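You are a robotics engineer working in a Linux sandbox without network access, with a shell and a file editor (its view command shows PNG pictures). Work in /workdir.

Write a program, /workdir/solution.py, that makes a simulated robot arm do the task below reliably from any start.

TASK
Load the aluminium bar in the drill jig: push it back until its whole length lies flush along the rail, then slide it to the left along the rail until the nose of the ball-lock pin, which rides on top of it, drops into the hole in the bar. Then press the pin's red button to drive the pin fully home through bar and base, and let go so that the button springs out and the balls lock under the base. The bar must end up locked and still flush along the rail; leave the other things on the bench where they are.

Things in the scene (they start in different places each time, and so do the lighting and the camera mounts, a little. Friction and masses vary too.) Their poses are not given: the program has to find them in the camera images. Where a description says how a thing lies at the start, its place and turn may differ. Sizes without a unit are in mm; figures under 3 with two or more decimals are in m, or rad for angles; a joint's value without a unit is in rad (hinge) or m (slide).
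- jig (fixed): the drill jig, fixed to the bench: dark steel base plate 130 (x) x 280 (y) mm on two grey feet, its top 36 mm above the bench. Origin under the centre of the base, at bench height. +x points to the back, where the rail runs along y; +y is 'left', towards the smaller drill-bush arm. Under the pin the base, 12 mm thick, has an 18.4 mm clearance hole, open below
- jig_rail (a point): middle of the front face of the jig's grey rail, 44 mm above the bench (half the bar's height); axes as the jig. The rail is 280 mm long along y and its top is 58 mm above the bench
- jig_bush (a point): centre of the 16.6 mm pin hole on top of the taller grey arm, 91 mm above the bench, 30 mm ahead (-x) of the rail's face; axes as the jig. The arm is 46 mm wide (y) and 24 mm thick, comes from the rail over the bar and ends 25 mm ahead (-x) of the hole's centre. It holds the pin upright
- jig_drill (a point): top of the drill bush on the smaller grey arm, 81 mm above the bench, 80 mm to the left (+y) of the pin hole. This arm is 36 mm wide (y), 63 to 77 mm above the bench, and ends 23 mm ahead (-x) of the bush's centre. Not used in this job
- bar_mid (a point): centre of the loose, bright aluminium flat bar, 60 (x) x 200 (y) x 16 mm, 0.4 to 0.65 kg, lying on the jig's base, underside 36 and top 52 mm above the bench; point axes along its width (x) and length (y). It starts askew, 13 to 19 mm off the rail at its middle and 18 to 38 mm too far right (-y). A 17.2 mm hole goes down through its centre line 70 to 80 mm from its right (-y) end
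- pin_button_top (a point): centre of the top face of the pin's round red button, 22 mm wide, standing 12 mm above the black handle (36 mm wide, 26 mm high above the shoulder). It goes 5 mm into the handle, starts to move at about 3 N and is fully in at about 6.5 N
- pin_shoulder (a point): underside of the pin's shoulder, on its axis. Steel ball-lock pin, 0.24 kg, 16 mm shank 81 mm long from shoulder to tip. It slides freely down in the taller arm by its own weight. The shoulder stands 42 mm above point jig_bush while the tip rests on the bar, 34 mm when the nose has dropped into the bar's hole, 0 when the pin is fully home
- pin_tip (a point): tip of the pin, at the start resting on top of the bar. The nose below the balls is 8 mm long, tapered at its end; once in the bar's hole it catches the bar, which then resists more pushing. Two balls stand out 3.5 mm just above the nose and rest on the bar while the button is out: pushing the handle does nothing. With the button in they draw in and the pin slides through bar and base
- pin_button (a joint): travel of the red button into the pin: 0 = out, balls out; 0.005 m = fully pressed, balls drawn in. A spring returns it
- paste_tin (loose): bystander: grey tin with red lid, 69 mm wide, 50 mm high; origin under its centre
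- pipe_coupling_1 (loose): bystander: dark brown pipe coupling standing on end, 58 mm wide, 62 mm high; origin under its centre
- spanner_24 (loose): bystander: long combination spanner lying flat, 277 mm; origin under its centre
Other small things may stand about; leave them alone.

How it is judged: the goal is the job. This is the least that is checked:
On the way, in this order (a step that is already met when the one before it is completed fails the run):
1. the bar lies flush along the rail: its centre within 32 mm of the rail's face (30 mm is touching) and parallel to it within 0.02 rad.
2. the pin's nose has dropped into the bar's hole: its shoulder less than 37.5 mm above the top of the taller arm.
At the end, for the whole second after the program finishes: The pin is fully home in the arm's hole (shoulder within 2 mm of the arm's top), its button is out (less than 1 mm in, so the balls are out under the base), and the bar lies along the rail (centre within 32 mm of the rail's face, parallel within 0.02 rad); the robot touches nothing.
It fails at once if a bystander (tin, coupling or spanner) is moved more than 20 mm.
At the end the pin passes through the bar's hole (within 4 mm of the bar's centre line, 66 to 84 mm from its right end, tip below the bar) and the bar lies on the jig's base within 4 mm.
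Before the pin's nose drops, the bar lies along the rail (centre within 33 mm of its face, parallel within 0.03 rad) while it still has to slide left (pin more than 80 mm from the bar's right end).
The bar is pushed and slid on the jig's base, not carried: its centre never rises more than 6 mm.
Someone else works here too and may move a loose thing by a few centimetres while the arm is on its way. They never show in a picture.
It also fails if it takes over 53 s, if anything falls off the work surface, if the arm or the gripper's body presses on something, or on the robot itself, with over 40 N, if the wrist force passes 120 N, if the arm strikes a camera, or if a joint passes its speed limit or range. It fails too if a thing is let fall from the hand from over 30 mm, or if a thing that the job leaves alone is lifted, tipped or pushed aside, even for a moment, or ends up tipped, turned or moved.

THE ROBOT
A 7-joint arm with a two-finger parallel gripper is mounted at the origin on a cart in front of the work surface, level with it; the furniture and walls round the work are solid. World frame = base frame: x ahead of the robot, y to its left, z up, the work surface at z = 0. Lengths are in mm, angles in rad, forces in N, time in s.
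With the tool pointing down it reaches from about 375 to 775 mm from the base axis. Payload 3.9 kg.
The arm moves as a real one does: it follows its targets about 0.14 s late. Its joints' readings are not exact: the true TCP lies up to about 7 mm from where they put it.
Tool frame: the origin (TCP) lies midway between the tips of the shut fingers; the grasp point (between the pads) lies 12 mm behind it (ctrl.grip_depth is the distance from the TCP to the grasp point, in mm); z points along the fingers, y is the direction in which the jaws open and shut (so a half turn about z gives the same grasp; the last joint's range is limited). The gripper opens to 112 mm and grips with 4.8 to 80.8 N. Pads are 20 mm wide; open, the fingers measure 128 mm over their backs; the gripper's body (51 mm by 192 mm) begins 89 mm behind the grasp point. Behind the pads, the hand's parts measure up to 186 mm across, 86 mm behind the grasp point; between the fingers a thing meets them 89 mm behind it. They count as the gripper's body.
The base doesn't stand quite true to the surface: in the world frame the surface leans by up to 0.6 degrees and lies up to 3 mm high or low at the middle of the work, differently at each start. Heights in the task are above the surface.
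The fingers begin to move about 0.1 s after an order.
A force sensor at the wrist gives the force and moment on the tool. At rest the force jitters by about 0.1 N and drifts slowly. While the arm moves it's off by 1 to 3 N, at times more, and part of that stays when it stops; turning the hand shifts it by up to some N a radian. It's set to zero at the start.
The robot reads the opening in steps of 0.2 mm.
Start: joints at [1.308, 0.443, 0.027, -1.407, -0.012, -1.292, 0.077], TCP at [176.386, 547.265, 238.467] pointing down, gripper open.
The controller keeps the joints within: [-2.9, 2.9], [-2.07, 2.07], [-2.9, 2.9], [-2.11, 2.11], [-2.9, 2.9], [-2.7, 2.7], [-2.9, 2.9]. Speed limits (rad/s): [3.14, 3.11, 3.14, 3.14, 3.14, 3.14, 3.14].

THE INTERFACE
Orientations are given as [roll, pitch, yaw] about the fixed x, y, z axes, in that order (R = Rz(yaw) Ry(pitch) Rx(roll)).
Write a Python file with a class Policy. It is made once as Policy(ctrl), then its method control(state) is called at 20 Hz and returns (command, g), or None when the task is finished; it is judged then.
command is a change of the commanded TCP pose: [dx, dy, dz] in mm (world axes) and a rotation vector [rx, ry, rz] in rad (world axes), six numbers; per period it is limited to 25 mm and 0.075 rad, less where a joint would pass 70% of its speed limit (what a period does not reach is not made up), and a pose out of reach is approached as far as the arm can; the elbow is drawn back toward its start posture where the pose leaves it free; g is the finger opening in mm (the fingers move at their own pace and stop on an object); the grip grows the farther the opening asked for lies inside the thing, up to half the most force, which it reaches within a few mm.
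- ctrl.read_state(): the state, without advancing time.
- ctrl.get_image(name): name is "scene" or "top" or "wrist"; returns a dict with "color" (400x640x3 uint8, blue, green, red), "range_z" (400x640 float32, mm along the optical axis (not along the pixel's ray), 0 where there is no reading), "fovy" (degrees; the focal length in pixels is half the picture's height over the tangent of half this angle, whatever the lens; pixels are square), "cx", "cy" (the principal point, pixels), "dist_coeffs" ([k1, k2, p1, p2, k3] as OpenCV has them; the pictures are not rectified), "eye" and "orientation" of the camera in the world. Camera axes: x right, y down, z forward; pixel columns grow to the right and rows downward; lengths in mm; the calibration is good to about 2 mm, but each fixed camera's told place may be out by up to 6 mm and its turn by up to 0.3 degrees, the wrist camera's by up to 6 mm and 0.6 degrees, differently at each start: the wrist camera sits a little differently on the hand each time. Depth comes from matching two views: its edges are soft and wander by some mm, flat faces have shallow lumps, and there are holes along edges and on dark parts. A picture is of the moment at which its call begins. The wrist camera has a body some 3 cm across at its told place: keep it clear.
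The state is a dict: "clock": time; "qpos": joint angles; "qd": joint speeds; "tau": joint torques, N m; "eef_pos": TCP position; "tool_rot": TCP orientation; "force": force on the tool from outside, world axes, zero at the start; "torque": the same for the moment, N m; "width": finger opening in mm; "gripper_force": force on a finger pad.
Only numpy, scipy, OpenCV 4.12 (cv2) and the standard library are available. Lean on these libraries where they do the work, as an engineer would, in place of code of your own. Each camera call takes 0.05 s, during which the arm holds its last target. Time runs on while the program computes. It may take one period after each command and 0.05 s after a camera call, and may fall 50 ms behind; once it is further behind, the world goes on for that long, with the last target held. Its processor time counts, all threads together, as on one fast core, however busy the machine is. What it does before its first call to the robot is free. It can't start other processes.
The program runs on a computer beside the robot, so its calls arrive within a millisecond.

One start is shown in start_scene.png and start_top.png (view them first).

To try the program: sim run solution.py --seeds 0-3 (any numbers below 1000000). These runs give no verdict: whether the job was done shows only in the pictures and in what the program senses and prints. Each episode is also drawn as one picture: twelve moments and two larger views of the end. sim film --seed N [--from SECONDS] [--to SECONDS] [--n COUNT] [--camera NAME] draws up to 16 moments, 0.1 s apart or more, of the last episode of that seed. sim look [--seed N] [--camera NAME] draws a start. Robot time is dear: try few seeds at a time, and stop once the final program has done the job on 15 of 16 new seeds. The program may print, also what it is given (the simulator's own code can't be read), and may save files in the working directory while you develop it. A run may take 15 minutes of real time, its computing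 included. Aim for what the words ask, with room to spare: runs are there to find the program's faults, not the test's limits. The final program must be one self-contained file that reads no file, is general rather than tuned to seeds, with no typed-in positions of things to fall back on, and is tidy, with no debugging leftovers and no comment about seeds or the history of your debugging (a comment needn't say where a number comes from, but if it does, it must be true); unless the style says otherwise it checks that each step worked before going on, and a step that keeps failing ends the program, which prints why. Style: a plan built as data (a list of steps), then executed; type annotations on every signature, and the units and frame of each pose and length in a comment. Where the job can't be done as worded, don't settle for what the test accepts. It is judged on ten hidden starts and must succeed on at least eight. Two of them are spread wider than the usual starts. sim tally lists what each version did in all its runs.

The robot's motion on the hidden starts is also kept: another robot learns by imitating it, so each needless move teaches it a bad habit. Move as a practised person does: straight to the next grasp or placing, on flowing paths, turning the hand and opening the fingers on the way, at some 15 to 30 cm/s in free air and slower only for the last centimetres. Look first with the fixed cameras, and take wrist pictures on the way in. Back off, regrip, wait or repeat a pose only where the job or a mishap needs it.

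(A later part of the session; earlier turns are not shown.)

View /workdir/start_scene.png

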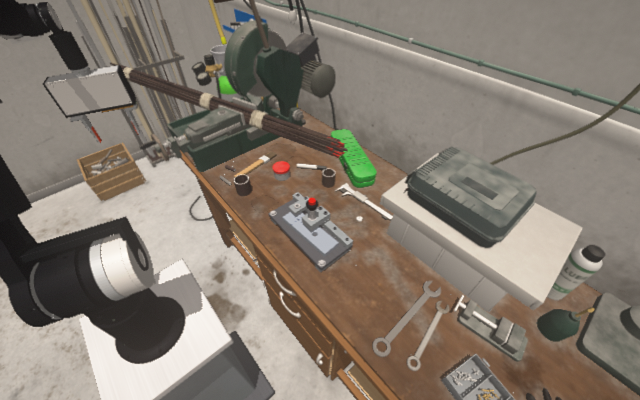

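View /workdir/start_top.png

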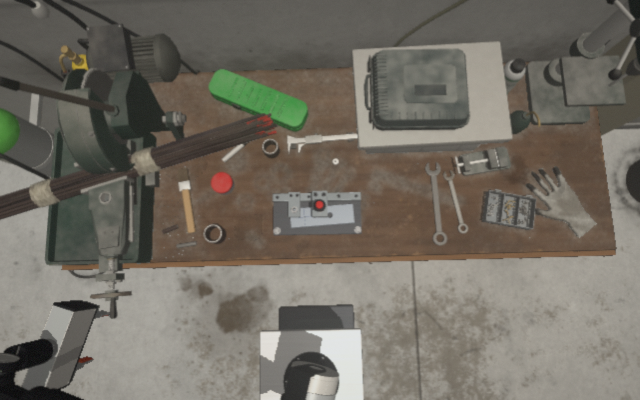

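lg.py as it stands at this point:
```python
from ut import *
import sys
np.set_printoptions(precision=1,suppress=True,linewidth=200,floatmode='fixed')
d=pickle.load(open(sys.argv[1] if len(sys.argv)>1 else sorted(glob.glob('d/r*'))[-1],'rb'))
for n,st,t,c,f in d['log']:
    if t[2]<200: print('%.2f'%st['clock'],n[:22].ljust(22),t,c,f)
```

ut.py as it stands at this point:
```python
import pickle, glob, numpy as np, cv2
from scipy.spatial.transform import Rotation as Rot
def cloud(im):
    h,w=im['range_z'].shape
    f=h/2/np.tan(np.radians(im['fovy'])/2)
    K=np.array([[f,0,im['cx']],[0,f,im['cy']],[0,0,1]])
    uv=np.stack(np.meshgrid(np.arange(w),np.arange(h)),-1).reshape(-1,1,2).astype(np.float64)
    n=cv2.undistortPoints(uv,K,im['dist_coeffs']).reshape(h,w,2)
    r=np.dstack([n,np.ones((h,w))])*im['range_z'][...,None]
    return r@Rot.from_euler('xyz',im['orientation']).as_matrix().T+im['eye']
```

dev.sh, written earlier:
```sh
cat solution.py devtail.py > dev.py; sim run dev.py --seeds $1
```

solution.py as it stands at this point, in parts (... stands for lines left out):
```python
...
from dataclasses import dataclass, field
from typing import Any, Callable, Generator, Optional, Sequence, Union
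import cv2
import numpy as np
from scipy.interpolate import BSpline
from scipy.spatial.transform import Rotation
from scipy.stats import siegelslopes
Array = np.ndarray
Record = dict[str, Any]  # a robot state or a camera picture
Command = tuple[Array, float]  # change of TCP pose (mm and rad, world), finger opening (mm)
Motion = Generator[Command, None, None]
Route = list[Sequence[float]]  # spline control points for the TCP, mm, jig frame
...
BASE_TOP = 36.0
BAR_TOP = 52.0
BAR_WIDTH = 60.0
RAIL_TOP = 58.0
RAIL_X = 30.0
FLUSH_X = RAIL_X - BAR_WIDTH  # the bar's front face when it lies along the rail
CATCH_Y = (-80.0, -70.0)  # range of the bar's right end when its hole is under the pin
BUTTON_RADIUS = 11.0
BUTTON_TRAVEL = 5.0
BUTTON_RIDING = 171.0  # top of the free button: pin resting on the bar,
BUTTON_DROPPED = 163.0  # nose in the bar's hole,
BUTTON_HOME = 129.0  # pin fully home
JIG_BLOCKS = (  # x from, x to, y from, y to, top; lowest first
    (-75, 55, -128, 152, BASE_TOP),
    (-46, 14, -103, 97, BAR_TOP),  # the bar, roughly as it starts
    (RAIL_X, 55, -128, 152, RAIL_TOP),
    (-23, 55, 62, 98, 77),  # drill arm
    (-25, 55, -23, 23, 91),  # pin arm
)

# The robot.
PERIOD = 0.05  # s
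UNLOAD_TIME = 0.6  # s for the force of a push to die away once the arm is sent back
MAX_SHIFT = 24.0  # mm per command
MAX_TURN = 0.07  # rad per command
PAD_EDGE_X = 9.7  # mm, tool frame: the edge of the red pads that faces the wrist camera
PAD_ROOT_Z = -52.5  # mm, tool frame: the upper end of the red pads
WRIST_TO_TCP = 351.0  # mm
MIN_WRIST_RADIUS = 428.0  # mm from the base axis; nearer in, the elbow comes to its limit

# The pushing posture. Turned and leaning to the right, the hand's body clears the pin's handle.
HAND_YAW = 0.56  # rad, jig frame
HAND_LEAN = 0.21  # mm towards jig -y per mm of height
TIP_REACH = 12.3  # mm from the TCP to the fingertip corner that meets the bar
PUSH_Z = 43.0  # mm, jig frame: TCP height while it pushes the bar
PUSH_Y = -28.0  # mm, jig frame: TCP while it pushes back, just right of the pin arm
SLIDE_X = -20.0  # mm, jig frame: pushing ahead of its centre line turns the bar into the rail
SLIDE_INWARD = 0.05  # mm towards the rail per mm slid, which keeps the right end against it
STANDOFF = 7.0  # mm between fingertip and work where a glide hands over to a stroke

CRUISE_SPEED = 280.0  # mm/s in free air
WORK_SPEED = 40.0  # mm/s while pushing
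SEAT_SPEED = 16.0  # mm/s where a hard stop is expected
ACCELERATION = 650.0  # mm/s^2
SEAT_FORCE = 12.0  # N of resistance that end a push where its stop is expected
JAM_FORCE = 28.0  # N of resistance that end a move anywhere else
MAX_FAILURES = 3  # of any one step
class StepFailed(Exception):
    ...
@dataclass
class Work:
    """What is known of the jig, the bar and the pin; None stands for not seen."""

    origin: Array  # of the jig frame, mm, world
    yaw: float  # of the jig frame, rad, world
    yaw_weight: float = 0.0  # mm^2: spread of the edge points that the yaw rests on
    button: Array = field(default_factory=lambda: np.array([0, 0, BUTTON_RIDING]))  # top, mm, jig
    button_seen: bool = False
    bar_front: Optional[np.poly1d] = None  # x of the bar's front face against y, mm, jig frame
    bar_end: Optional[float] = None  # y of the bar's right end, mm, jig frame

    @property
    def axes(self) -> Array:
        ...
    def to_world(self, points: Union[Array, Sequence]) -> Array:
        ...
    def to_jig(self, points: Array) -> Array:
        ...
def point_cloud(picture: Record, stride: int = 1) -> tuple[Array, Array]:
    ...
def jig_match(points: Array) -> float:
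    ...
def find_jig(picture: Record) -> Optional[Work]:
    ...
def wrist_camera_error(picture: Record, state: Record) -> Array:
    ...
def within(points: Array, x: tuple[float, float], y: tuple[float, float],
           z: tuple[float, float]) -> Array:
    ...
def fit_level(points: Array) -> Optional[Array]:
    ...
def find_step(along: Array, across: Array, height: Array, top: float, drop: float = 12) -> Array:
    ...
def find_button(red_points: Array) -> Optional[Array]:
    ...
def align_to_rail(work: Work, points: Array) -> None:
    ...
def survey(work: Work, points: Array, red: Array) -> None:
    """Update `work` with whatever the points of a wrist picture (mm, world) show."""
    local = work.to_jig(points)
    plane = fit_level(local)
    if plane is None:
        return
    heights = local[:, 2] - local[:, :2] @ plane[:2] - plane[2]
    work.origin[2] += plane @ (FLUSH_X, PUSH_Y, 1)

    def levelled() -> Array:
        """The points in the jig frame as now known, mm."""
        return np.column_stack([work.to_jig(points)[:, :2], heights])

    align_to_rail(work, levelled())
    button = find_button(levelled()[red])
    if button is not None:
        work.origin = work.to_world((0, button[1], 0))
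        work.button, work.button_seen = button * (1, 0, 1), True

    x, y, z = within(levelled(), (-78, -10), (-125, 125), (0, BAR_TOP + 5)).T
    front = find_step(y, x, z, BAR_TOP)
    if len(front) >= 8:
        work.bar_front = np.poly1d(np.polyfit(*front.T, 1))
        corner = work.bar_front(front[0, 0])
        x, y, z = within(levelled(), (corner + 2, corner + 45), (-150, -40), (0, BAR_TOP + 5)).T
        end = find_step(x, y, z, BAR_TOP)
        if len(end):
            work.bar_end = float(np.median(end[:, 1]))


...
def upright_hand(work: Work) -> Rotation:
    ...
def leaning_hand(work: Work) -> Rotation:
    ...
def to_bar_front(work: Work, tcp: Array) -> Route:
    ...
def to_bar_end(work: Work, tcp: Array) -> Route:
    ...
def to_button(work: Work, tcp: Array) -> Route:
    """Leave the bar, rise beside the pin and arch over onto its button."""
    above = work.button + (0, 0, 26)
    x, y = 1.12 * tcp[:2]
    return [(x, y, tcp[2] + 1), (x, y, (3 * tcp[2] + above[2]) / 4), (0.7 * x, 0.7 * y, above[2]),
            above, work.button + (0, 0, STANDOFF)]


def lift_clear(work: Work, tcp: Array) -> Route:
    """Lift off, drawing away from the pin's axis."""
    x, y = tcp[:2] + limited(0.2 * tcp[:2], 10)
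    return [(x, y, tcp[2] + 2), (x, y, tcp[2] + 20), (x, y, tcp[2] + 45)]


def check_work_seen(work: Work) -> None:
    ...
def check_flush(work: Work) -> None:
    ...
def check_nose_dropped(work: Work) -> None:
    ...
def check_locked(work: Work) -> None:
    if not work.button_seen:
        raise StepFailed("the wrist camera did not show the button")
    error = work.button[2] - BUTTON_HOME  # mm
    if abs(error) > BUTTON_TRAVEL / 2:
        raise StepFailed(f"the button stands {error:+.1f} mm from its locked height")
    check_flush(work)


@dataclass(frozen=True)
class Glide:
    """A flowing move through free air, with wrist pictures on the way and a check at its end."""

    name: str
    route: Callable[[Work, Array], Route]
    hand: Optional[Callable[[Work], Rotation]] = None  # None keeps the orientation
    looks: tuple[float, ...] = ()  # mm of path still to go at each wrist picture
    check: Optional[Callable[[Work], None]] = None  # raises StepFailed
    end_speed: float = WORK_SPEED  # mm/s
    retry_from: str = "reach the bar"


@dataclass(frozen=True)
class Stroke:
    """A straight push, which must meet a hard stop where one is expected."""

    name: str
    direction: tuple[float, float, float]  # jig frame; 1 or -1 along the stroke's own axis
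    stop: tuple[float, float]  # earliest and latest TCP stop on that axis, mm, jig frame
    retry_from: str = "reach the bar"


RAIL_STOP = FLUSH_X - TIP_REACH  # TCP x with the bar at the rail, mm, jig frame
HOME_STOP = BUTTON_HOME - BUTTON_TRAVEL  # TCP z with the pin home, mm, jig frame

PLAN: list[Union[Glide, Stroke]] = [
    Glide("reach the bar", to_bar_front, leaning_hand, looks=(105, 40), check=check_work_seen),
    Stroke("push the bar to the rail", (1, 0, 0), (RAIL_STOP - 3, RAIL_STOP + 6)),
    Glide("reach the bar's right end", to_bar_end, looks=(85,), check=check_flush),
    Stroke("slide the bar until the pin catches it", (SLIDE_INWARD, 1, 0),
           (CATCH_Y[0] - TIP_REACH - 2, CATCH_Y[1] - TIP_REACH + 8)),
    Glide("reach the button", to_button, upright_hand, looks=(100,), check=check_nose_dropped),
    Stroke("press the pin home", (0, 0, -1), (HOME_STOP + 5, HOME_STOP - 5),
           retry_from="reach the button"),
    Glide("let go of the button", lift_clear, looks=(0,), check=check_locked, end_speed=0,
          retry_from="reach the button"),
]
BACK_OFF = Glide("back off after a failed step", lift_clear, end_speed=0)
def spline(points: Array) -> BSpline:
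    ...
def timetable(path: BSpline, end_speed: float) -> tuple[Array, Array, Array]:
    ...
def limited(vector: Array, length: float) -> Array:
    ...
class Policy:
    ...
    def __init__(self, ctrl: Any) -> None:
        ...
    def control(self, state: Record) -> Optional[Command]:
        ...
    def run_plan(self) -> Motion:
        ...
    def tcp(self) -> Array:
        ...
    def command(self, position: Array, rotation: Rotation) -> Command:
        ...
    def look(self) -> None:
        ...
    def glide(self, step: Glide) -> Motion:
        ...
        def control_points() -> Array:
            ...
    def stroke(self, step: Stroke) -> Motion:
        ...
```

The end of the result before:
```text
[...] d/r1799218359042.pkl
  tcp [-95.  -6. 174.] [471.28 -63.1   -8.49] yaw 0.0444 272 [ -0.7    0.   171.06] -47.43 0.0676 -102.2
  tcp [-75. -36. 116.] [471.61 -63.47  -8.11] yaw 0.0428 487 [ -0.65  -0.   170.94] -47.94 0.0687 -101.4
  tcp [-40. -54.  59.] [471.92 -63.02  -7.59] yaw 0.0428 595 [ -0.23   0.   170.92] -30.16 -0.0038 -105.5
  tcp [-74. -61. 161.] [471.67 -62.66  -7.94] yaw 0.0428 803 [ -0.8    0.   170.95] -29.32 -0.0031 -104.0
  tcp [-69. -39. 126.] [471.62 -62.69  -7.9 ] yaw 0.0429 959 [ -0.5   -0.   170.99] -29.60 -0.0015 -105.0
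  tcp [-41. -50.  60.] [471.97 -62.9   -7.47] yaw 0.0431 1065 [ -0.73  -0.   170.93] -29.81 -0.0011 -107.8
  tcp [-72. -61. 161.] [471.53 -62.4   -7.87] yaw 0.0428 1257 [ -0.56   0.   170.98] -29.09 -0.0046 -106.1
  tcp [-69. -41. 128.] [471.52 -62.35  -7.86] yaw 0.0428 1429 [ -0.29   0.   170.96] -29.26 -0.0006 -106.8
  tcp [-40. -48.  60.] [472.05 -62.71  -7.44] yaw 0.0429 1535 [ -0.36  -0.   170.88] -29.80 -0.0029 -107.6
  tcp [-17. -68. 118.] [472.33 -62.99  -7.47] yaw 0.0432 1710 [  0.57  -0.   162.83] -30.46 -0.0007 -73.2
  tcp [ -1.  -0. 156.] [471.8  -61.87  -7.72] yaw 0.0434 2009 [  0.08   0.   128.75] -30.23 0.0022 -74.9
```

```bash
cd /workdir; sh dev.sh 0-3; python3 lg.py | awk 'NR%2==0'
```

```text
seed 0: ran (11.75 s)
  peaks (forces smoothed over 0.04 s; joint_speed as a share of its limit): {'wrist_N': 22.61, 'joint_speed': 0.28}
  printed:
     look t=3.15 dt=0.05 org [ 535.31 -176.61   -3.86] yaw -0.2356 btn [  0.75   0.   170.99] front -43.22 -0.0456 end -92.8
     look t=3.45 dt=0.05 org [ 535.22 -176.81   -3.32] yaw -0.2364 btn [  1.11  -0.   171.09] front -43.19 -0.0458 end -93.0
      push the bar t=4.60 tcp [-42.14 -27.49  43.36] F [-13.81   1.28  14.77]
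     look t=5.05 dt=0.05 org [ 535.77 -176.68   -2.68] yaw -0.2367 btn [ -1.4    0.   171.03] front -30.02 0.0015 end -95.1
      slide the ba t=7.05 tcp [-18.43 -82.49  43.68] F [ -3.41 -11.85  -0.12]
     look t=7.80 dt=0.05 org [ 535.31 -179.58   -2.54] yaw -0.2367 btn [  0.65  -0.   163.12] front -30.45 0.0015 end -68.2
      press the pi t=9.85 tcp [  0.71   0.4  125.  ] F [-3.09  0.6  13.06]
     look t=10.40 dt=0.05 org [ 535.86 -176.63   -2.94] yaw -0.2361 btn [ -0.82   0.   128.96] front -29.77 -0.0032 end -72.2
    The bar is flush along the rail and locked.
    d/r1799218638911.pkl camerr [-3.85  1.03 -3.73] q4min -2.002
seed 1: ran (11.75 s)
  peaks (forces smoothed over 0.04 s; joint_speed as a share of its limit): {'wrist_N': 24.31, 'joint_speed': 0.21}
  printed:
     look t=2.60 dt=0.05 org [616.44  89.95  -6.32] yaw 0.2282 btn [  1.25  -0.   171.04] front -46.50 0.0206 end -103.7
     look t=2.90 dt=0.05 org [616.45  89.45  -6.02] yaw 0.2283 btn [  1.87  -0.   171.14] front -46.41 0.0210 end -103.0
      push the bar t=4.10 tcp [-42.51 -26.77  43.6 ] F [-13.39   1.49  10.88]
     look t=4.60 dt=0.05 org [616.58  90.3   -5.48] yaw 0.2279 btn [ -1.28   0.   171.07] front -30.15 -0.0008 end -103.0
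      slide the ba t=6.95 tcp [-17.99 -83.13  43.8 ] F [ -2.35 -12.91   0.16]
     look t=7.75 dt=0.05 org [617.92  87.15  -5.52] yaw 0.2285 btn [  0.55  -0.   163.14] front -30.56 -0.0010 end -68.7
      press the pi t=9.80 tcp [  0.87   1.3  124.98] F [-5.24  0.99 18.  ]
     look t=10.40 dt=0.05 org [616.77  91.06  -5.82] yaw 0.2287 btn [ -0.04   0.   128.93] front -29.97 -0.0017 end -74.9
    The bar is flush along the rail and locked.
    d/r1799218639516.pkl camerr [-2.95 -4.77 -3.16] q4min -1.766
seed 2: ran (12.07 s, 0.07 s of it while the program computed)
  peaks (forces smoothed over 0.04 s; joint_speed as a share of its limit): {'wrist_N': 28.3, 'joint_speed': 0.25}
  printed:
     look t=3.08 dt=0.05 org [ 582.05 -106.86   -6.39] yaw -0.2100 btn [ -0.18   0.   170.98] front -44.80 0.0915 end -95.7
     look t=3.38 dt=0.05 org [ 582.42 -106.38   -6.27] yaw -0.2090 btn [ -0.14   0.   170.98] front -45.23 0.0900 end -96.3
      push the bar t=4.62 tcp [-43.16 -27.07  43.7 ] F [-13.02   0.58  13.51]
     look t=5.12 dt=0.05 org [ 582.33 -106.31   -5.95] yaw -0.2094 btn [ -2.44   0.   171.01] front -30.01 -0.0018 end -94.0
      slide the ba t=7.33 tcp [-18.5  -81.4   43.69] F [ -3.43 -12.6   -0.03]
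     look t=8.07 dt=0.05 org [ 583.03 -109.06   -6.34] yaw -0.2087 btn [ -0.98  -0.   162.91] front -30.55 -0.0032 end -68.2
      press the pi t=10.12 tcp [ -0.78   0.4  125.64] F [-4.08  1.56 21.71]
     look t=10.72 dt=0.05 org [ 583.02 -105.54   -6.16] yaw -0.2074 btn [ -1.42   0.   129.  ] front -30.79 0.0127 end -73.0
    The bar is flush along the rail and locked.
    d/r1799218644151.pkl camerr [-5.03  0.15 -1.46] q4min -1.922
seed 3: ran (11.8 s, 0.05 s of it while the program computed)
  peaks (forces smoothed over 0.04 s; joint_speed as a share of its limit): {'wrist_N': 31.51, 'joint_speed': 0.29}
  printed:
     look t=2.85 dt=0.05 org [471.33 -62.85  -8.47] yaw 0.0432 btn [ -0.79   0.   171.05] front -47.59 0.0671 end -102.8
     look t=3.15 dt=0.05 org [471.59 -63.69  -8.17] yaw 0.0426 btn [ -0.75  -0.   170.97] front -47.91 0.0692 end -101.9
      push the bar t=4.50 tcp [-42.31 -26.79  43.35] F [-13.43   0.14  15.29]
     look t=5.00 dt=0.05 org [471.83 -63.44  -7.74] yaw 0.0425 btn [ -2.55   0.   170.94] front -29.75 0.0004 end -100.9
      slide the ba t=7.15 tcp [-17.56 -82.01  43.79] F [ -6.22 -13.26  -0.12]
     look t=7.90 dt=0.05 org [472.49 -66.05  -7.58] yaw 0.0428 btn [ -1.22  -0.   163.09] front -30.40 0.0004 end -68.6
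      press the pi t=9.90 tcp [ -0.95   0.01 125.25] F [-4.21  1.37 24.23]
     look t=10.45 dt=0.05 org [471.79 -62.04  -7.79] yaw 0.0437 btn [ -0.42   0.   128.85] front -30.60 0.0047 end -74.3
    The bar is flush along the rail and locked.
    d/r1799218633109.pkl camerr [-0.35 -0.55 -4.88] q4min -2.035
seed 0 drawn, picture: /workdir/pics/film_11_0.png
seed 1 drawn, picture: /workdir/pics/film_11_1.png
seed 2 drawn, picture: /workdir/pics/film_11_2.png
seed 3 drawn, picture: /workdir/pics/film_11_3.png
4 run
2.12 reach the bar          [-267.7  203.2  197.5] [-232.1  162.4  190.6] [-1.4 -1.1 -0.8]
2.23 reach the bar          [-248.9  182.2  195.1] [-214.4  140.8  188.2] [-0.6 -0.2 -0.9]
2.33 reach the bar          [-231.0  160.8  192.9] [-196.8  119.2  185.9] [-0.7 -0.9 -0.8]
2.42 reach the bar          [-213.4  139.3  190.6] [-179.2   97.5  183.5] [-1.5 -0.3  0.1]
2.52 reach the bar          [-195.7  117.6  188.4] [-161.6   75.9  181.2] [-1.1 -1.2  0.1]
2.62 reach the bar          [-177.7   93.8  186.4] [-143.9   54.3  178.8] [-1.0 -2.0 -0.1]
2.73 reach the bar          [-160.1   71.0  184.4] [-126.5   32.8  174.6] [-0.6 -0.5 -1.1]
2.83 reach the bar          [-142.5   49.6  181.7] [-109.6   11.9  166.9] [-2.0 -1.7 -1.0]
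2.92 reach the bar          [-125.0   28.1  177.1] [-96.0  -5.0 155.3] [-1.6 -0.7 -0.0]
3.02 reach the bar          [-108.9    7.9  168.9] [-87.4 -15.8 141.4] [ 0.0 -2.2  0.0]
3.17 reach the bar          [-90.0 -13.3 163.1] [-77.8 -23.3 120.5] [-0.6 -2.3 -0.0]
3.27 reach the bar          [-81.2 -21.1 147.8] [-75.4 -25.3  94.2] [-0.3 -1.8  0.3]
3.38 reach the bar          [-76.2 -26.2 124.0] [-72.3 -28.0  61.8] [-1.2 -2.0  0.9]
3.52 reach the bar          [-73.3 -29.0  89.9] [-71.1 -28.1  48.8] [-0.8 -0.9  0.7]
3.62 reach the bar          [-70.9 -30.4  69.6] [-68.1 -28.1  43.3] [-0.9 -2.3 -1.2]
3.73 push the bar to the ra [-69.6 -30.3  55.5] [-65.1 -28.0  43.1] [-1.5 -2.0 -0.7]
3.83 push the bar to the ra [-67.9 -28.0  48.2] [-61.1 -28.0  43.1] [-0.8 -0.9 -0.4]
3.92 push the bar to the ra [-66.8 -27.3  45.0] [-57.1 -28.0  43.1] [-1.5 -1.0 -0.2]
4.03 push the bar to the ra [-61.6 -27.7  44.5] [-53.1 -28.0  43.1] [-4.5 -1.4  0.2]
4.12 push the bar to the ra [-56.2 -28.4  44.2] [-49.1 -28.0  43.1] [-3.8 -2.3  2.7]
4.22 push the bar to the ra [-52.0 -28.4  44.1] [-45.1 -28.0  43.1] [-3.6 -1.9  2.6]
4.33 push the bar to the ra [-48.1 -28.2  43.9] [-41.6 -28.0  43.1] [-3.4 -2.2  2.8]
4.42 push the bar to the ra [-44.6 -27.9  43.8] [-39.7 -28.0  43.1] [-7.0 -1.6  5.0]
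4.53 push the bar to the ra [-43.3 -27.1  43.7] [-38.1 -28.0  43.1] [-11.0  -1.4   9.8]
4.62 reach the bar's right  [-43.2 -27.1  43.7] [-38.1 -28.0  43.2] [-14.5  -1.4  12.8]
4.72 reach the bar's right  [-43.1 -27.1  43.6] [-44.0 -28.7  45.1] [-16.9  -1.5  19.7]
4.83 reach the bar's right  [-43.2 -27.3  43.0] [-49.1 -33.6  50.5] [-8.8 -2.0  8.7]
4.92 reach the bar's right  [-44.4 -28.6  43.6] [-50.0 -42.8  58.9] [-0.7 -1.0 -1.2]
5.03 reach the bar's right  [-46.4 -35.0  49.6] [-46.8 -57.3  65.0] [-1.0 -1.2 -1.2]
5.12 reach the bar's right  [-49.4 -45.2  57.3] [-35.2 -89.1  67.8] [-2.0 -1.2 -0.7]
5.28 reach the bar's right  [-43.1 -67.2  67.5] [ -28.2 -105.5   66.2] [-1.6  0.7  0.4]
5.38 reach the bar's right  [-32.8 -89.2  72.2] [ -23.5 -115.2   61.9] [-0.9 -1.3 -0.0]
5.47 reach the bar's right  [ -26.2 -106.9   70.4] [ -21.5 -117.9   55.7] [-0.6 -2.6  0.1]
5.58 reach the bar's right  [ -22.8 -115.6   64.5] [ -20.4 -116.6   46.6] [-1.0 -1.9  0.2]
5.67 reach the bar's right  [ -22.9 -116.6   56.3] [ -20.0 -113.3   43.0] [-1.5 -1.7 -0.7]
5.78 slide the bar until th [ -19.8 -115.1   48.9] [ -19.9 -111.3   43.0] [-0.7 -1.7 -0.6]
5.88 slide the bar until th [ -18.0 -112.9   45.8] [ -19.7 -107.3   43.0] [-0.6 -1.6 -0.3]
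5.97 slide the bar until th [ -18.9 -110.7   43.8] [ -19.5 -103.3   43.0] [-1.1 -1.2 -0.3]
6.08 slide the bar until th [ -20.1 -108.4   41.9] [-19.3 -99.3  43.0] [-1.2 -1.5  0.1]
6.17 slide the bar until th [ -20.9 -105.1   40.4] [-19.1 -95.3  43.0] [-1.1 -1.4 -0.2]
6.28 slide the bar until th [ -20.7 -101.3   40.7] [-18.9 -91.5  43.0] [-1.8 -4.3 -2.5]
6.38 slide the bar until th [-20.3 -96.0  41.7] [-18.8 -89.2  43.0] [-2.1 -2.9 -2.3]
6.47 slide the bar until th [-19.5 -91.6  42.6] [-18.7 -87.6  43.0] [-2.0 -2.8 -1.8]
6.58 slide the bar until th [-19.0 -88.9  43.2] [-18.6 -86.0  43.0] [-1.9 -3.3 -2.4]
6.67 slide the bar until th [-18.8 -87.1  43.5] [-18.6 -84.4  43.0] [-2.2 -3.3 -2.1]
6.78 slide the bar until th [-18.4 -85.3  43.6] [-18.5 -82.8  43.0] [-1.6 -2.6 -0.8]
6.88 slide the bar until th [-18.4 -84.0  43.7] [-18.4 -81.2  43.0] [-2.1 -3.9 -0.7]
6.97 slide the bar until th [-18.4 -82.6  43.7] [-18.3 -79.6  43.0] [-2.7 -5.1 -1.0]
7.08 slide the bar until th [-18.5 -82.2  43.7] [-18.2 -78.0  43.0] [-3.0 -7.7 -0.9]
7.17 slide the bar until th [-18.5 -81.8  43.7] [-18.2 -76.4  43.0] [ -3.4 -10.2  -0.7]
7.28 slide the bar until th [-18.5 -81.5  43.7] [-18.1 -74.8  43.0] [ -3.8 -13.2  -0.3]
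7.38 reach the button       [-18.5 -81.3  43.7] [-18.6 -77.9  43.5] [ -4.3 -15.5  -0.7]
7.47 reach the button       [-18.5 -81.2  43.8] [-19.9 -85.8  47.5] [ -3.5 -15.0  -2.6]
7.58 reach the button       [-18.6 -81.8  44.6] [-20.6 -90.6  56.9] [-1.4 -6.2 -6.4]
7.67 reach the button       [-18.5 -83.6  49.0] [-20.6 -90.6  72.8] [-0.4 -2.1 -0.9]
7.78 reach the button       [-21.4 -85.3  58.8] [-19.8 -87.1  95.1] [-1.8 -1.0 -2.0]
7.88 reach the button       [-21.8 -86.8  76.1] [-18.5 -81.5 122.1] [-1.4 -2.7 -0.7]
7.97 reach the button       [-20.6 -83.5  99.1] [-17.0 -74.9 149.3] [-1.6 -1.9 -0.1]
8.07 reach the button       [-20.2 -75.0 125.9] [-15.0 -57.7 179.4] [-1.6 -1.2  0.7]
8.22 reach the button       [-17.2 -64.7 160.6] [-12.2 -46.2 187.1] [-1.5 -2.6 -0.0]
8.32 reach the button       [-14.7 -53.9 177.9] [ -9.0 -33.2 189.8] [-1.1 -1.2  1.1]
8.43 reach the button       [-11.7 -42.1 187.2] [ -5.1 -17.1 188.1] [-0.4 -1.5  0.8]
8.53 reach the button       [ -8.9 -30.9 191.1] [ -2.3  -5.5 182.8] [-0.4 -1.9  0.1]
8.62 reach the button       [ -5.1 -16.7 192.3] [ -1.1  -0.5 174.6] [-0.4 -1.0  0.7]
8.72 reach the button       [ -3.4  -5.5 186.5] [ -1.0   0.0 169.9] [-0.3 -0.4 -0.5]
8.82 press the pin home     [  0.5  -0.6 178.9] [ -1.0   0.0 165.9] [-0.3 -1.0 -0.0]
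8.93 press the pin home     [  0.2   0.1 172.3] [ -1.0   0.0 161.9] [-1.1 -1.1 -0.3]
9.03 press the pin home     [ -0.3   0.6 167.1] [ -1.0   0.0 157.9] [-1.2 -1.6 -0.1]
9.12 press the pin home     [ -0.3   1.2 163.0] [ -1.0   0.0 153.9] [-1.0 -1.6  5.1]
9.22 press the pin home     [ -0.1   1.7 159.2] [ -1.0   0.0 149.9] [-0.3 -1.3 -0.9]
9.32 press the pin home     [ -0.9   2.5 154.2] [ -1.0   0.0 145.9] [-0.6 -1.1 -0.0]
9.43 press the pin home     [ -1.0   2.7 149.8] [ -1.0   0.0 141.9] [-0.9 -1.0  0.4]
9.53 press the pin home     [ -0.9   1.9 145.9] [ -1.0   0.0 137.9] [-1.0 -1.6 -0.2]
9.62 press the pin home     [ -0.8   1.1 141.9] [ -1.0   0.0 133.9] [-1.1 -1.5  0.4]
9.72 press the pin home     [ -0.9   0.7 137.9] [ -1.0   0.0 129.9] [-0.7 -1.5 -0.1]
9.82 press the pin home     [ -0.9   0.4 133.9] [ -1.0   0.0 126.2] [-0.7 -1.4 -0.1]
9.93 press the pin home     [ -0.8   0.4 130.1] [ -1.0   0.0 123.9] [-1.7 -1.1  3.4]
10.03 press the pin home     [ -0.9   0.4 127.1] [ -1.0   0.0 122.3] [-2.3 -0.2  5.6]
10.12 let go of the button   [ -0.8   0.4 125.6] [ -1.0   0.1 122.3] [-4.8  0.7 21.6]
10.22 let go of the button   [ -0.8   0.4 125.6] [ -1.0   0.4 128.8] [-7.0  1.0 26.5]
10.32 let go of the button   [ -0.7   0.4 125.6] [ -0.9   0.5 141.8] [-7.5  0.6 27.6]
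10.43 let go of the button   [ -1.4   0.5 127.3] [ -0.9   0.5 157.6] [ 1.0 -1.2  4.0]
10.53 let go of the button   [ -3.7   0.5 137.3] [ -0.9   0.5 167.4] [-1.5 -0.8 -1.1]
10.62 let go of the button   [ -2.8   0.6 152.8] [ -0.9   0.5 170.6] [-0.8 -1.0  0.1]
10.72 let go of the button   [ -0.4  -2.7 164.4] [ -0.2  -3.0 170.5] [-0.9 -0.7  0.8]
```

```bash
cd /workdir; cat > fin.py <<'E'
from ut import *
import solution as S,sys
from scipy.stats import siegelslopes
def warp(im,w,e,z,xs,ys):
    X,Y=np.meshgrid(xs,ys,indexing='ij');P=w.to_world(np.c_[X.ravel(),Y.ravel(),np.full(X.size,z)])+e
    f=200/np.tan(np.radians(im['fovy'])/2);K=np.array([[f,0,im['cx']],[0,f,im['cy']],[0,0,1]])
    L=(P-im['eye'])@Rot.from_euler('xyz',im['orientation']).as_matrix()
    uv=cv2.projectPoints(L,np.zeros(3),np.zeros(3),K,im['dist_coeffs'])[0].reshape(*X.shape,2).astype(np.float32)
    return cv2.remap(im['color'],uv[...,0],uv[...,1],cv2.INTER_CUBIC)
rows=[]
for fn in sorted(glob.glob('d/r*'))[-int(sys.argv[1]):]:
    d=pickle.load(open(fn,'rb'));W=[im for n,st,im in d['ims'] if n=='wrist'];r=[]
    for k in(-2,-1):
        o,y,e=d['pri'][k];w=S.Work(o.copy(),y,1e6);p,red=S.point_cloud(W[k]);S.survey(w,p-e,red)
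        print(fn,k,w.bar_front.c.round(4))
        I=warp(W[k],w,e,52,np.arange(42,-42,-1/3),np.arange(150,-130,-1/3));I=(255*(I/255)**.7).astype(np.uint8)
        I[216,::8]=(0,0,255);I[36,::8]=(0,0,255);r.append(I)
    rows.append(np.hstack(r))
cv2.imwrite('a.png',np.vstack(rows))
E
python3 fin.py 4
```

View /workdir/a.png

```text
d/r1799218633109.pkl -2 [ 3.00000e-04 -3.07557e+01]
d/r1799218633109.pkl -1 [ 9.90000e-03 -3.10222e+01]
d/r1799218638911.pkl -2 [ 2.50000e-03 -3.07126e+01]
d/r1799218638911.pkl -1 [ 6.20000e-03 -3.07264e+01]
d/r1799218639516.pkl -2 [-1.20000e-03 -3.07672e+01]
d/r1799218639516.pkl -1 [ 3.40000e-03 -3.04219e+01]
d/r1799218644151.pkl -2 [-2.90000e-03 -3.07936e+01]
d/r1799218644151.pkl -1 [ 1.01000e-02 -3.09895e+01]
```

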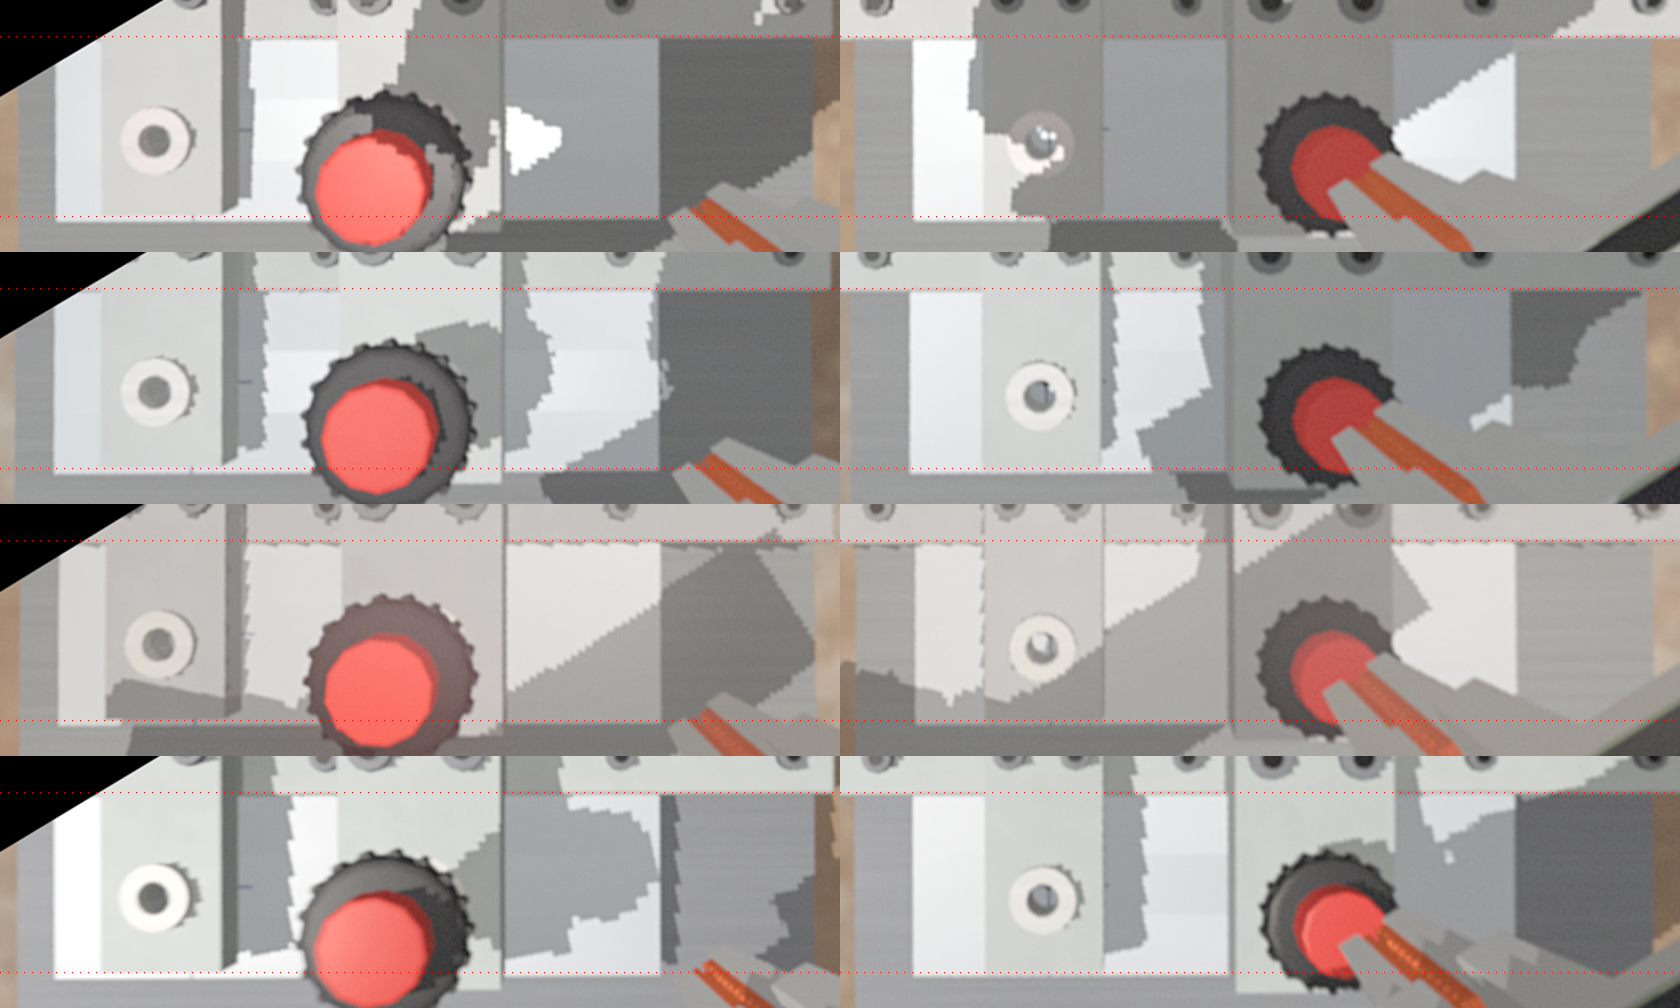

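```bash
cd /workdir; cat > ed.py <<'E'
s=open('solution.py').read()
def rep(a,b):
    global s
    assert s.count(a)==1,(s.count(a),a); s=s.replace(a,b)
rep("PAD_ROOT_Z = -52.5","PAD_ROOT_Z = -53.7")
rep("PUSH_Z = 43.0","PUSH_Z = 44.0")
rep("    button: Array = field(","    centred: bool = False  # whether the wrist camera has put the origin on the pin\n    button: Array = field(")
rep("""        work.origin = work.to_world((0, button[1], 0))
        work.button, work.button_seen = button * (1, 0, 1), True
""","""        if not work.centred:  # only at first: later the bar may tilt the pin in its hole
            work.origin, work.centred = work.to_world((0, button[1], 0)), True
            button[1] = 0
        work.button, work.button_seen = button, True
""")
rep('''def lift_clear(''','''def withdraw(work: Work, tcp: Array) -> Route:
    """Lift off the button and draw back, which brings the whole bar into view."""
    return [tcp + (0, 0, 30), tcp + (-40, -15, 45)]


def lift_clear(''')
rep('"let go of the button", lift_clear','"let go of the button", withdraw')
rep("(HOME_STOP + 5, HOME_STOP - 5)","(HOME_STOP + 6, HOME_STOP - 5)")
open('solution.py','w').write(s)
E
python3 ed.py; sh dev.sh 100-107
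```

```text
seed 100: ran (12.75 s, 0.05 s of it while the program computed)
  peaks (forces smoothed over 0.04 s; joint_speed as a share of its limit): {'wrist_N': 22.83, 'joint_speed': 0.25}
  printed:
     look t=3.15 dt=0.05 org [ 584.19 -135.13   -3.85] yaw -0.1885 btn [  0.74   0.   170.69] front -44.29 -0.0287 end -109.3
     look t=3.45 dt=0.05 org [ 584.45 -135.18   -3.88] yaw -0.1889 btn [  0.56   1.31 170.55] front -44.62 -0.0280 end -109.9
      push the bar t=4.60 tcp [-42.36 -27.56  44.58] F [-13.06   0.21  11.17]
     look t=5.15 dt=0.05 org [ 584.93 -135.27   -3.72] yaw -0.1892 btn [  0.19   1.25 170.6 ] front -29.59 0.0024 end -110.1
      slide the ba t=7.75 tcp [-17.49 -80.8   44.78] F [ -2.23 -12.02   0.16]
     look t=8.50 dt=0.05 org [ 586.16 -135.5    -3.62] yaw -0.1881 btn [ -0.38  -1.15 162.76] front -30.28 0.0002 end -70.8
      press the pi t=10.70 tcp [ -0.23  -0.87 123.27] F [-3.85  0.9  16.14]
     look t=11.40 dt=0.05 org [ 585.28 -135.33   -3.66] yaw -0.1866 btn [ -0.78   1.97 128.72] front -29.28 0.0035 end -71.5
    The bar is flush along the rail and locked.
    d/r1799218892023.pkl camerr [-4.11 -1.42 -1.95] q4min -1.943
seed 101: ran (11.75 s, 0.05 s of it while the program computed)
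  peaks (forces smoothed over 0.04 s; joint_speed as a share of its limit): {'wrist_N': 23.45, 'joint_speed': 0.22}
  printed:
     look t=2.70 dt=0.05 org [592.07  43.42  -5.59] yaw 0.0511 btn [ -0.96   0.   170.86] front -46.40 0.0281 end -94.2
     look t=3.00 dt=0.05 org [591.92  43.42  -5.54] yaw 0.0529 btn [ -0.83   0.38 170.84] front -46.79 0.0278 end -93.9
      push the bar t=4.25 tcp [-42.47 -26.44  44.59] F [-12.73   1.79  12.55]
     look t=4.70 dt=0.05 org [591.88  43.41  -5.27] yaw 0.0533 btn [ -3.22   0.48 170.83] front -29.97 0.0008 end -92.7
      slide the ba t=6.80 tcp [-18.83 -82.97  44.32] F [ -2.68 -12.71  -2.84]
     look t=7.60 dt=0.05 org [592.63  43.45  -5.44] yaw 0.0541 btn [ -1.58  -3.61 162.71] front -30.62 0.0011 end -71.9
      press the pi t=9.70 tcp [ -1.36  -3.27 124.05] F [-3.67  0.87 17.78]
     look t=10.40 dt=0.05 org [592.45  43.44  -5.41] yaw 0.0552 btn [ -1.9   -0.17 128.86] front -29.77 0.0014 end -74.0
    The bar is flush along the rail and locked.
    d/r1799218871896.pkl camerr [-3.05 -0.33 -2.98] q4min -1.836
seed 102: ran (11.66 s, 0.06 s of it while the program computed)
  peaks (forces smoothed over 0.04 s; joint_speed as a share of its limit): {'wrist_N': 23.81, 'joint_speed': 0.26}
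  printed:
     look t=2.81 dt=0.05 org [504.43 -49.62  -4.46] yaw -0.0018 btn [ -0.6    0.   170.71] front -45.03 0.0413 end -92.6
     look t=3.16 dt=0.05 org [503.9  -49.62  -4.59] yaw -0.0003 btn [ -0.05  -0.24 170.64] front -45.10 0.0416 end -91.8
      push the bar t=4.36 tcp [-42.46 -27.05  44.41] F [-12.17  -0.34  15.22]
     look t=4.81 dt=0.05 org [504.   -49.62  -4.59] yaw -0.0009 btn [ -0.99   0.17 170.72] front -29.68 -0.0036 end -91.3
      slide the ba t=6.76 tcp [-18.44 -81.86  44.68] F [ -4.36 -12.81  -0.03]
     look t=7.51 dt=0.05 org [505.16 -49.62  -4.6 ] yaw -0.0001 btn [ -0.68  -3.13 162.51] front -30.05 -0.0016 end -71.5
      press the pi t=9.61 tcp [ -0.45  -2.81 123.61] F [-2.99  1.24 13.02]
     look t=10.31 dt=0.05 org [504.78 -49.62  -4.48] yaw 0.0011 btn [ -0.8    0.23 128.64] front -29.57 0.0013 end -73.4
    The bar is flush along the rail and locked.
    d/r1799218868667.pkl camerr [ 2.27 -1.49  3.95] q4min -1.979
seed 103: ran (12.65 s)
  peaks (forces smoothed over 0.04 s; joint_speed as a share of its limit): {'wrist_N': 20.96, 'joint_speed': 0.24}
  printed:
     look t=3.20 dt=0.05 org [ 581.59 -135.68   -6.46] yaw 0.1807 btn [ -0.06   0.   170.92] front -43.40 -0.0282 end -110.3
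     look t=3.50 dt=0.05 org [ 581.86 -135.63   -6.32] yaw 0.1805 btn [ -0.23  -0.06 171.03] front -43.51 -0.0287 end -110.8
      push the bar t=4.60 tcp [-42.43 -27.71  44.72] F [-12.81   1.33   9.96]
     look t=5.15 dt=0.05 org [ 582.26 -135.56   -5.96] yaw 0.1800 btn [ -2.45   0.65 170.96] front -29.62 0.0019 end -112.0
      slide the ba t=7.70 tcp [-17.35 -82.33  44.92] F [ -0.56 -12.78  -1.46]
     look t=8.45 dt=0.05 org [ 583.21 -135.39   -6.16] yaw 0.1792 btn [ -1.4   -3.06 162.91] front -30.26 -0.0010 end -72.1
      press the pi t=10.60 tcp [ -1.3   -3.13 124.25] F [-2.27  2.51 18.46]
     look t=11.30 dt=0.05 org [ 582.58 -135.51   -6.22] yaw 0.1801 btn [ -1.13  -0.09 128.97] front -30.04 -0.0009 end -74.2
    The bar is flush along the rail and locked.
    d/r1799218879768.pkl camerr [-3.25  1.89 -0.7 ] q4min -1.913
seed 104: ran (11.55 s)
  peaks (forces smoothed over 0.04 s; joint_speed as a share of its limit): {'wrist_N': 26.33, 'joint_speed': 0.26}
  printed:
     look t=2.60 dt=0.05 org [511.39 -21.65  -3.6 ] yaw -0.1869 btn [ -0.2    0.   171.08] front -46.17 0.0160 end -96.9
     look t=2.95 dt=0.05 org [511.03 -21.58  -3.64] yaw -0.1879 btn [  0.36   0.02 171.09] front -46.26 0.0170 end -97.3
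      push the bar t=4.15 tcp [-42.99 -26.62  44.5 ] F [-13.63   0.24  14.7 ]
     look t=4.65 dt=0.05 org [510.92 -21.56  -3.45] yaw -0.1878 btn [ -2.04   0.9  171.08] front -29.97 -0.0007 end -95.7
      slide the ba t=6.65 tcp [-18.33 -81.73  44.67] F [ -3.19 -12.53   1.54]
     look t=7.40 dt=0.05 org [512.26 -21.81  -3.78] yaw -0.1870 btn [ -0.82  -2.19 163.21] front -30.68 0.0015 end -71.5
      press the pi t=9.50 tcp [ -0.67  -1.86 124.14] F [-3.71  0.5  19.56]
     look t=10.20 dt=0.05 org [512.13 -21.79  -3.7 ] yaw -0.1858 btn [ -1.01   0.45 129.  ] front -29.89 -0.0004 end -73.3
    The bar is flush along the rail and locked.
    d/r1799218952655.pkl camerr [-3.39 -2.29 -2.37] q4min -1.994
seed 105: ran (11.7 s)
  peaks (forces smoothed over 0.04 s; joint_speed as a share of its limit): {'wrist_N': 22.61, 'joint_speed': 0.22}
  printed:
     look t=2.30 dt=0.05 org [534.79 105.31  -1.08] yaw 0.0115 btn [ -0.31   0.   171.16] front -46.10 -0.0109 end -108.4
     look t=2.60 dt=0.05 org [534.29 105.31  -0.77] yaw 0.0124 btn [  0.29  -0.14 171.14] front -46.20 -0.0054 end -108.5
      push the bar t=3.80 tcp [-43.02 -27.12  44.36] F [-12.69   0.73  12.87]
     look t=4.35 dt=0.05 org [533.98 105.3   -0.44] yaw 0.0123 btn [ -0.55  -0.26 171.16] front -29.99 0.0018 end -108.9
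      slide the ba t=6.75 tcp [-17.71 -83.01  44.58] F [ -2.71 -12.47   1.97]
     look t=7.50 dt=0.05 org [534.06 105.31  -0.79] yaw 0.0133 btn [  0.09  -3.19 162.96] front -30.05 -0.0022 end -72.1
      press the pi t=9.65 tcp [  0.3   -2.95 124.09] F [-4.27  1.07 19.77]
     look t=10.35 dt=0.05 org [534.71 105.31  -0.94] yaw 0.0139 btn [ -0.93  -0.15 128.95] front -29.79 0.0034 end -74.0
    The bar is flush along the rail and locked.
    d/r1799218972953.pkl camerr [ 0.71  4.45 -1.93] q4min -1.877
seed 106: ran (12.5 s)
  peaks (forces smoothed over 0.04 s; joint_speed as a share of its limit): {'wrist_N': 22.83, 'joint_speed': 0.3}
  printed:
     look t=3.15 dt=0.05 org [ 491.58 -165.37   -5.17] yaw -0.0188 btn [ -0.41   0.   170.66] front -41.76 0.0611 end -106.4
     look t=3.45 dt=0.05 org [ 491.93 -165.38   -4.85] yaw -0.0201 btn [ -0.95   0.24 170.68] front -41.91 0.0599 end -107.2
      push the bar t=4.65 tcp [-42.11 -28.18  43.8 ] F [-12.37  -0.21  13.32]
     look t=5.15 dt=0.05 org [ 492.46 -165.39   -4.49] yaw -0.0204 btn [ -0.35  -0.16 170.61] front -29.80 0.0004 end -107.7
      slide the ba t=7.60 tcp [-17.19 -81.08  44.85] F [ -3.74 -12.73  -0.87]
     look t=8.35 dt=0.05 org [ 493.23 -165.4    -4.13] yaw -0.0193 btn [ -1.94  -1.05 162.74] front -30.07 -0.0003 end -70.4
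      press the pi t=10.45 tcp [ -1.61  -0.73 123.7 ] F [-1.55  0.46 12.64]
     look t=11.15 dt=0.05 org [ 492.35 -165.39   -4.67] yaw -0.0182 btn [ -0.77   1.73 128.56] front -29.62 0.0038 end -70.8
    The bar is flush along the rail and locked.
    d/r1799218971844.pkl camerr [-0.13 -0.17 -3.45] q4min -2.046
seed 107: ran (12.3 s)
  peaks (forces smoothed over 0.04 s; joint_speed as a share of its limit): {'wrist_N': 24.57, 'joint_speed': 0.25}
  printed:
     look t=2.75 dt=0.05 org [515.79 -20.53  -3.5 ] yaw 0.1245 btn [  0.29   0.   170.81] front -45.91 -0.0966 end -110.6
     look t=3.05 dt=0.05 org [515.73 -20.54  -3.2 ] yaw 0.1235 btn [  0.05  -1.29 170.74] front -46.62 -0.1002 end -111.6
      push the bar t=4.20 tcp [-42.77 -27.47  44.52] F [-12.52   0.75  12.3 ]
     look t=4.75 dt=0.05 org [515.76 -20.53  -2.9 ] yaw 0.1230 btn [ -2.23  -1.15 170.74] front -29.96 0.0006 end -115.0
      slide the ba t=7.30 tcp [-17.26 -83.55  44.8 ] F [ -3.22 -13.29  -0.  ]
     look t=8.05 dt=0.05 org [516.4  -20.45  -2.76] yaw 0.1236 btn [ -0.14  -4.19 162.66] front -30.11 -0.0013 end -72.0
      press the pi t=10.25 tcp [ -0.04  -4.18 123.16] F [-3.53  1.26 20.63]
     look t=10.95 dt=0.05 org [516.36 -20.46  -3.33] yaw 0.1253 btn [ -0.18   0.04 128.8 ] front -29.73 0.0009 end -72.9
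    The bar is flush along the rail and locked.
    d/r1799218980033.pkl camerr [-0.    0.45  0.85] q4min -1.956
seed 100 drawn, picture: /workdir/pics/film_19_100.png
seed 101 drawn, picture: /workdir/pics/film_19_101.png
seed 102 drawn, picture: /workdir/pics/film_19_102.png
seed 103 drawn, picture: /workdir/pics/film_19_103.png
seed 104 drawn, picture: /workdir/pics/film_19_104.png
seed 105 drawn, picture: /workdir/pics/film_19_105.png
seed 106 drawn, picture: /workdir/pics/film_19_106.png
seed 107 drawn, picture: /workdir/pics/film_19_107.png
8 run
```

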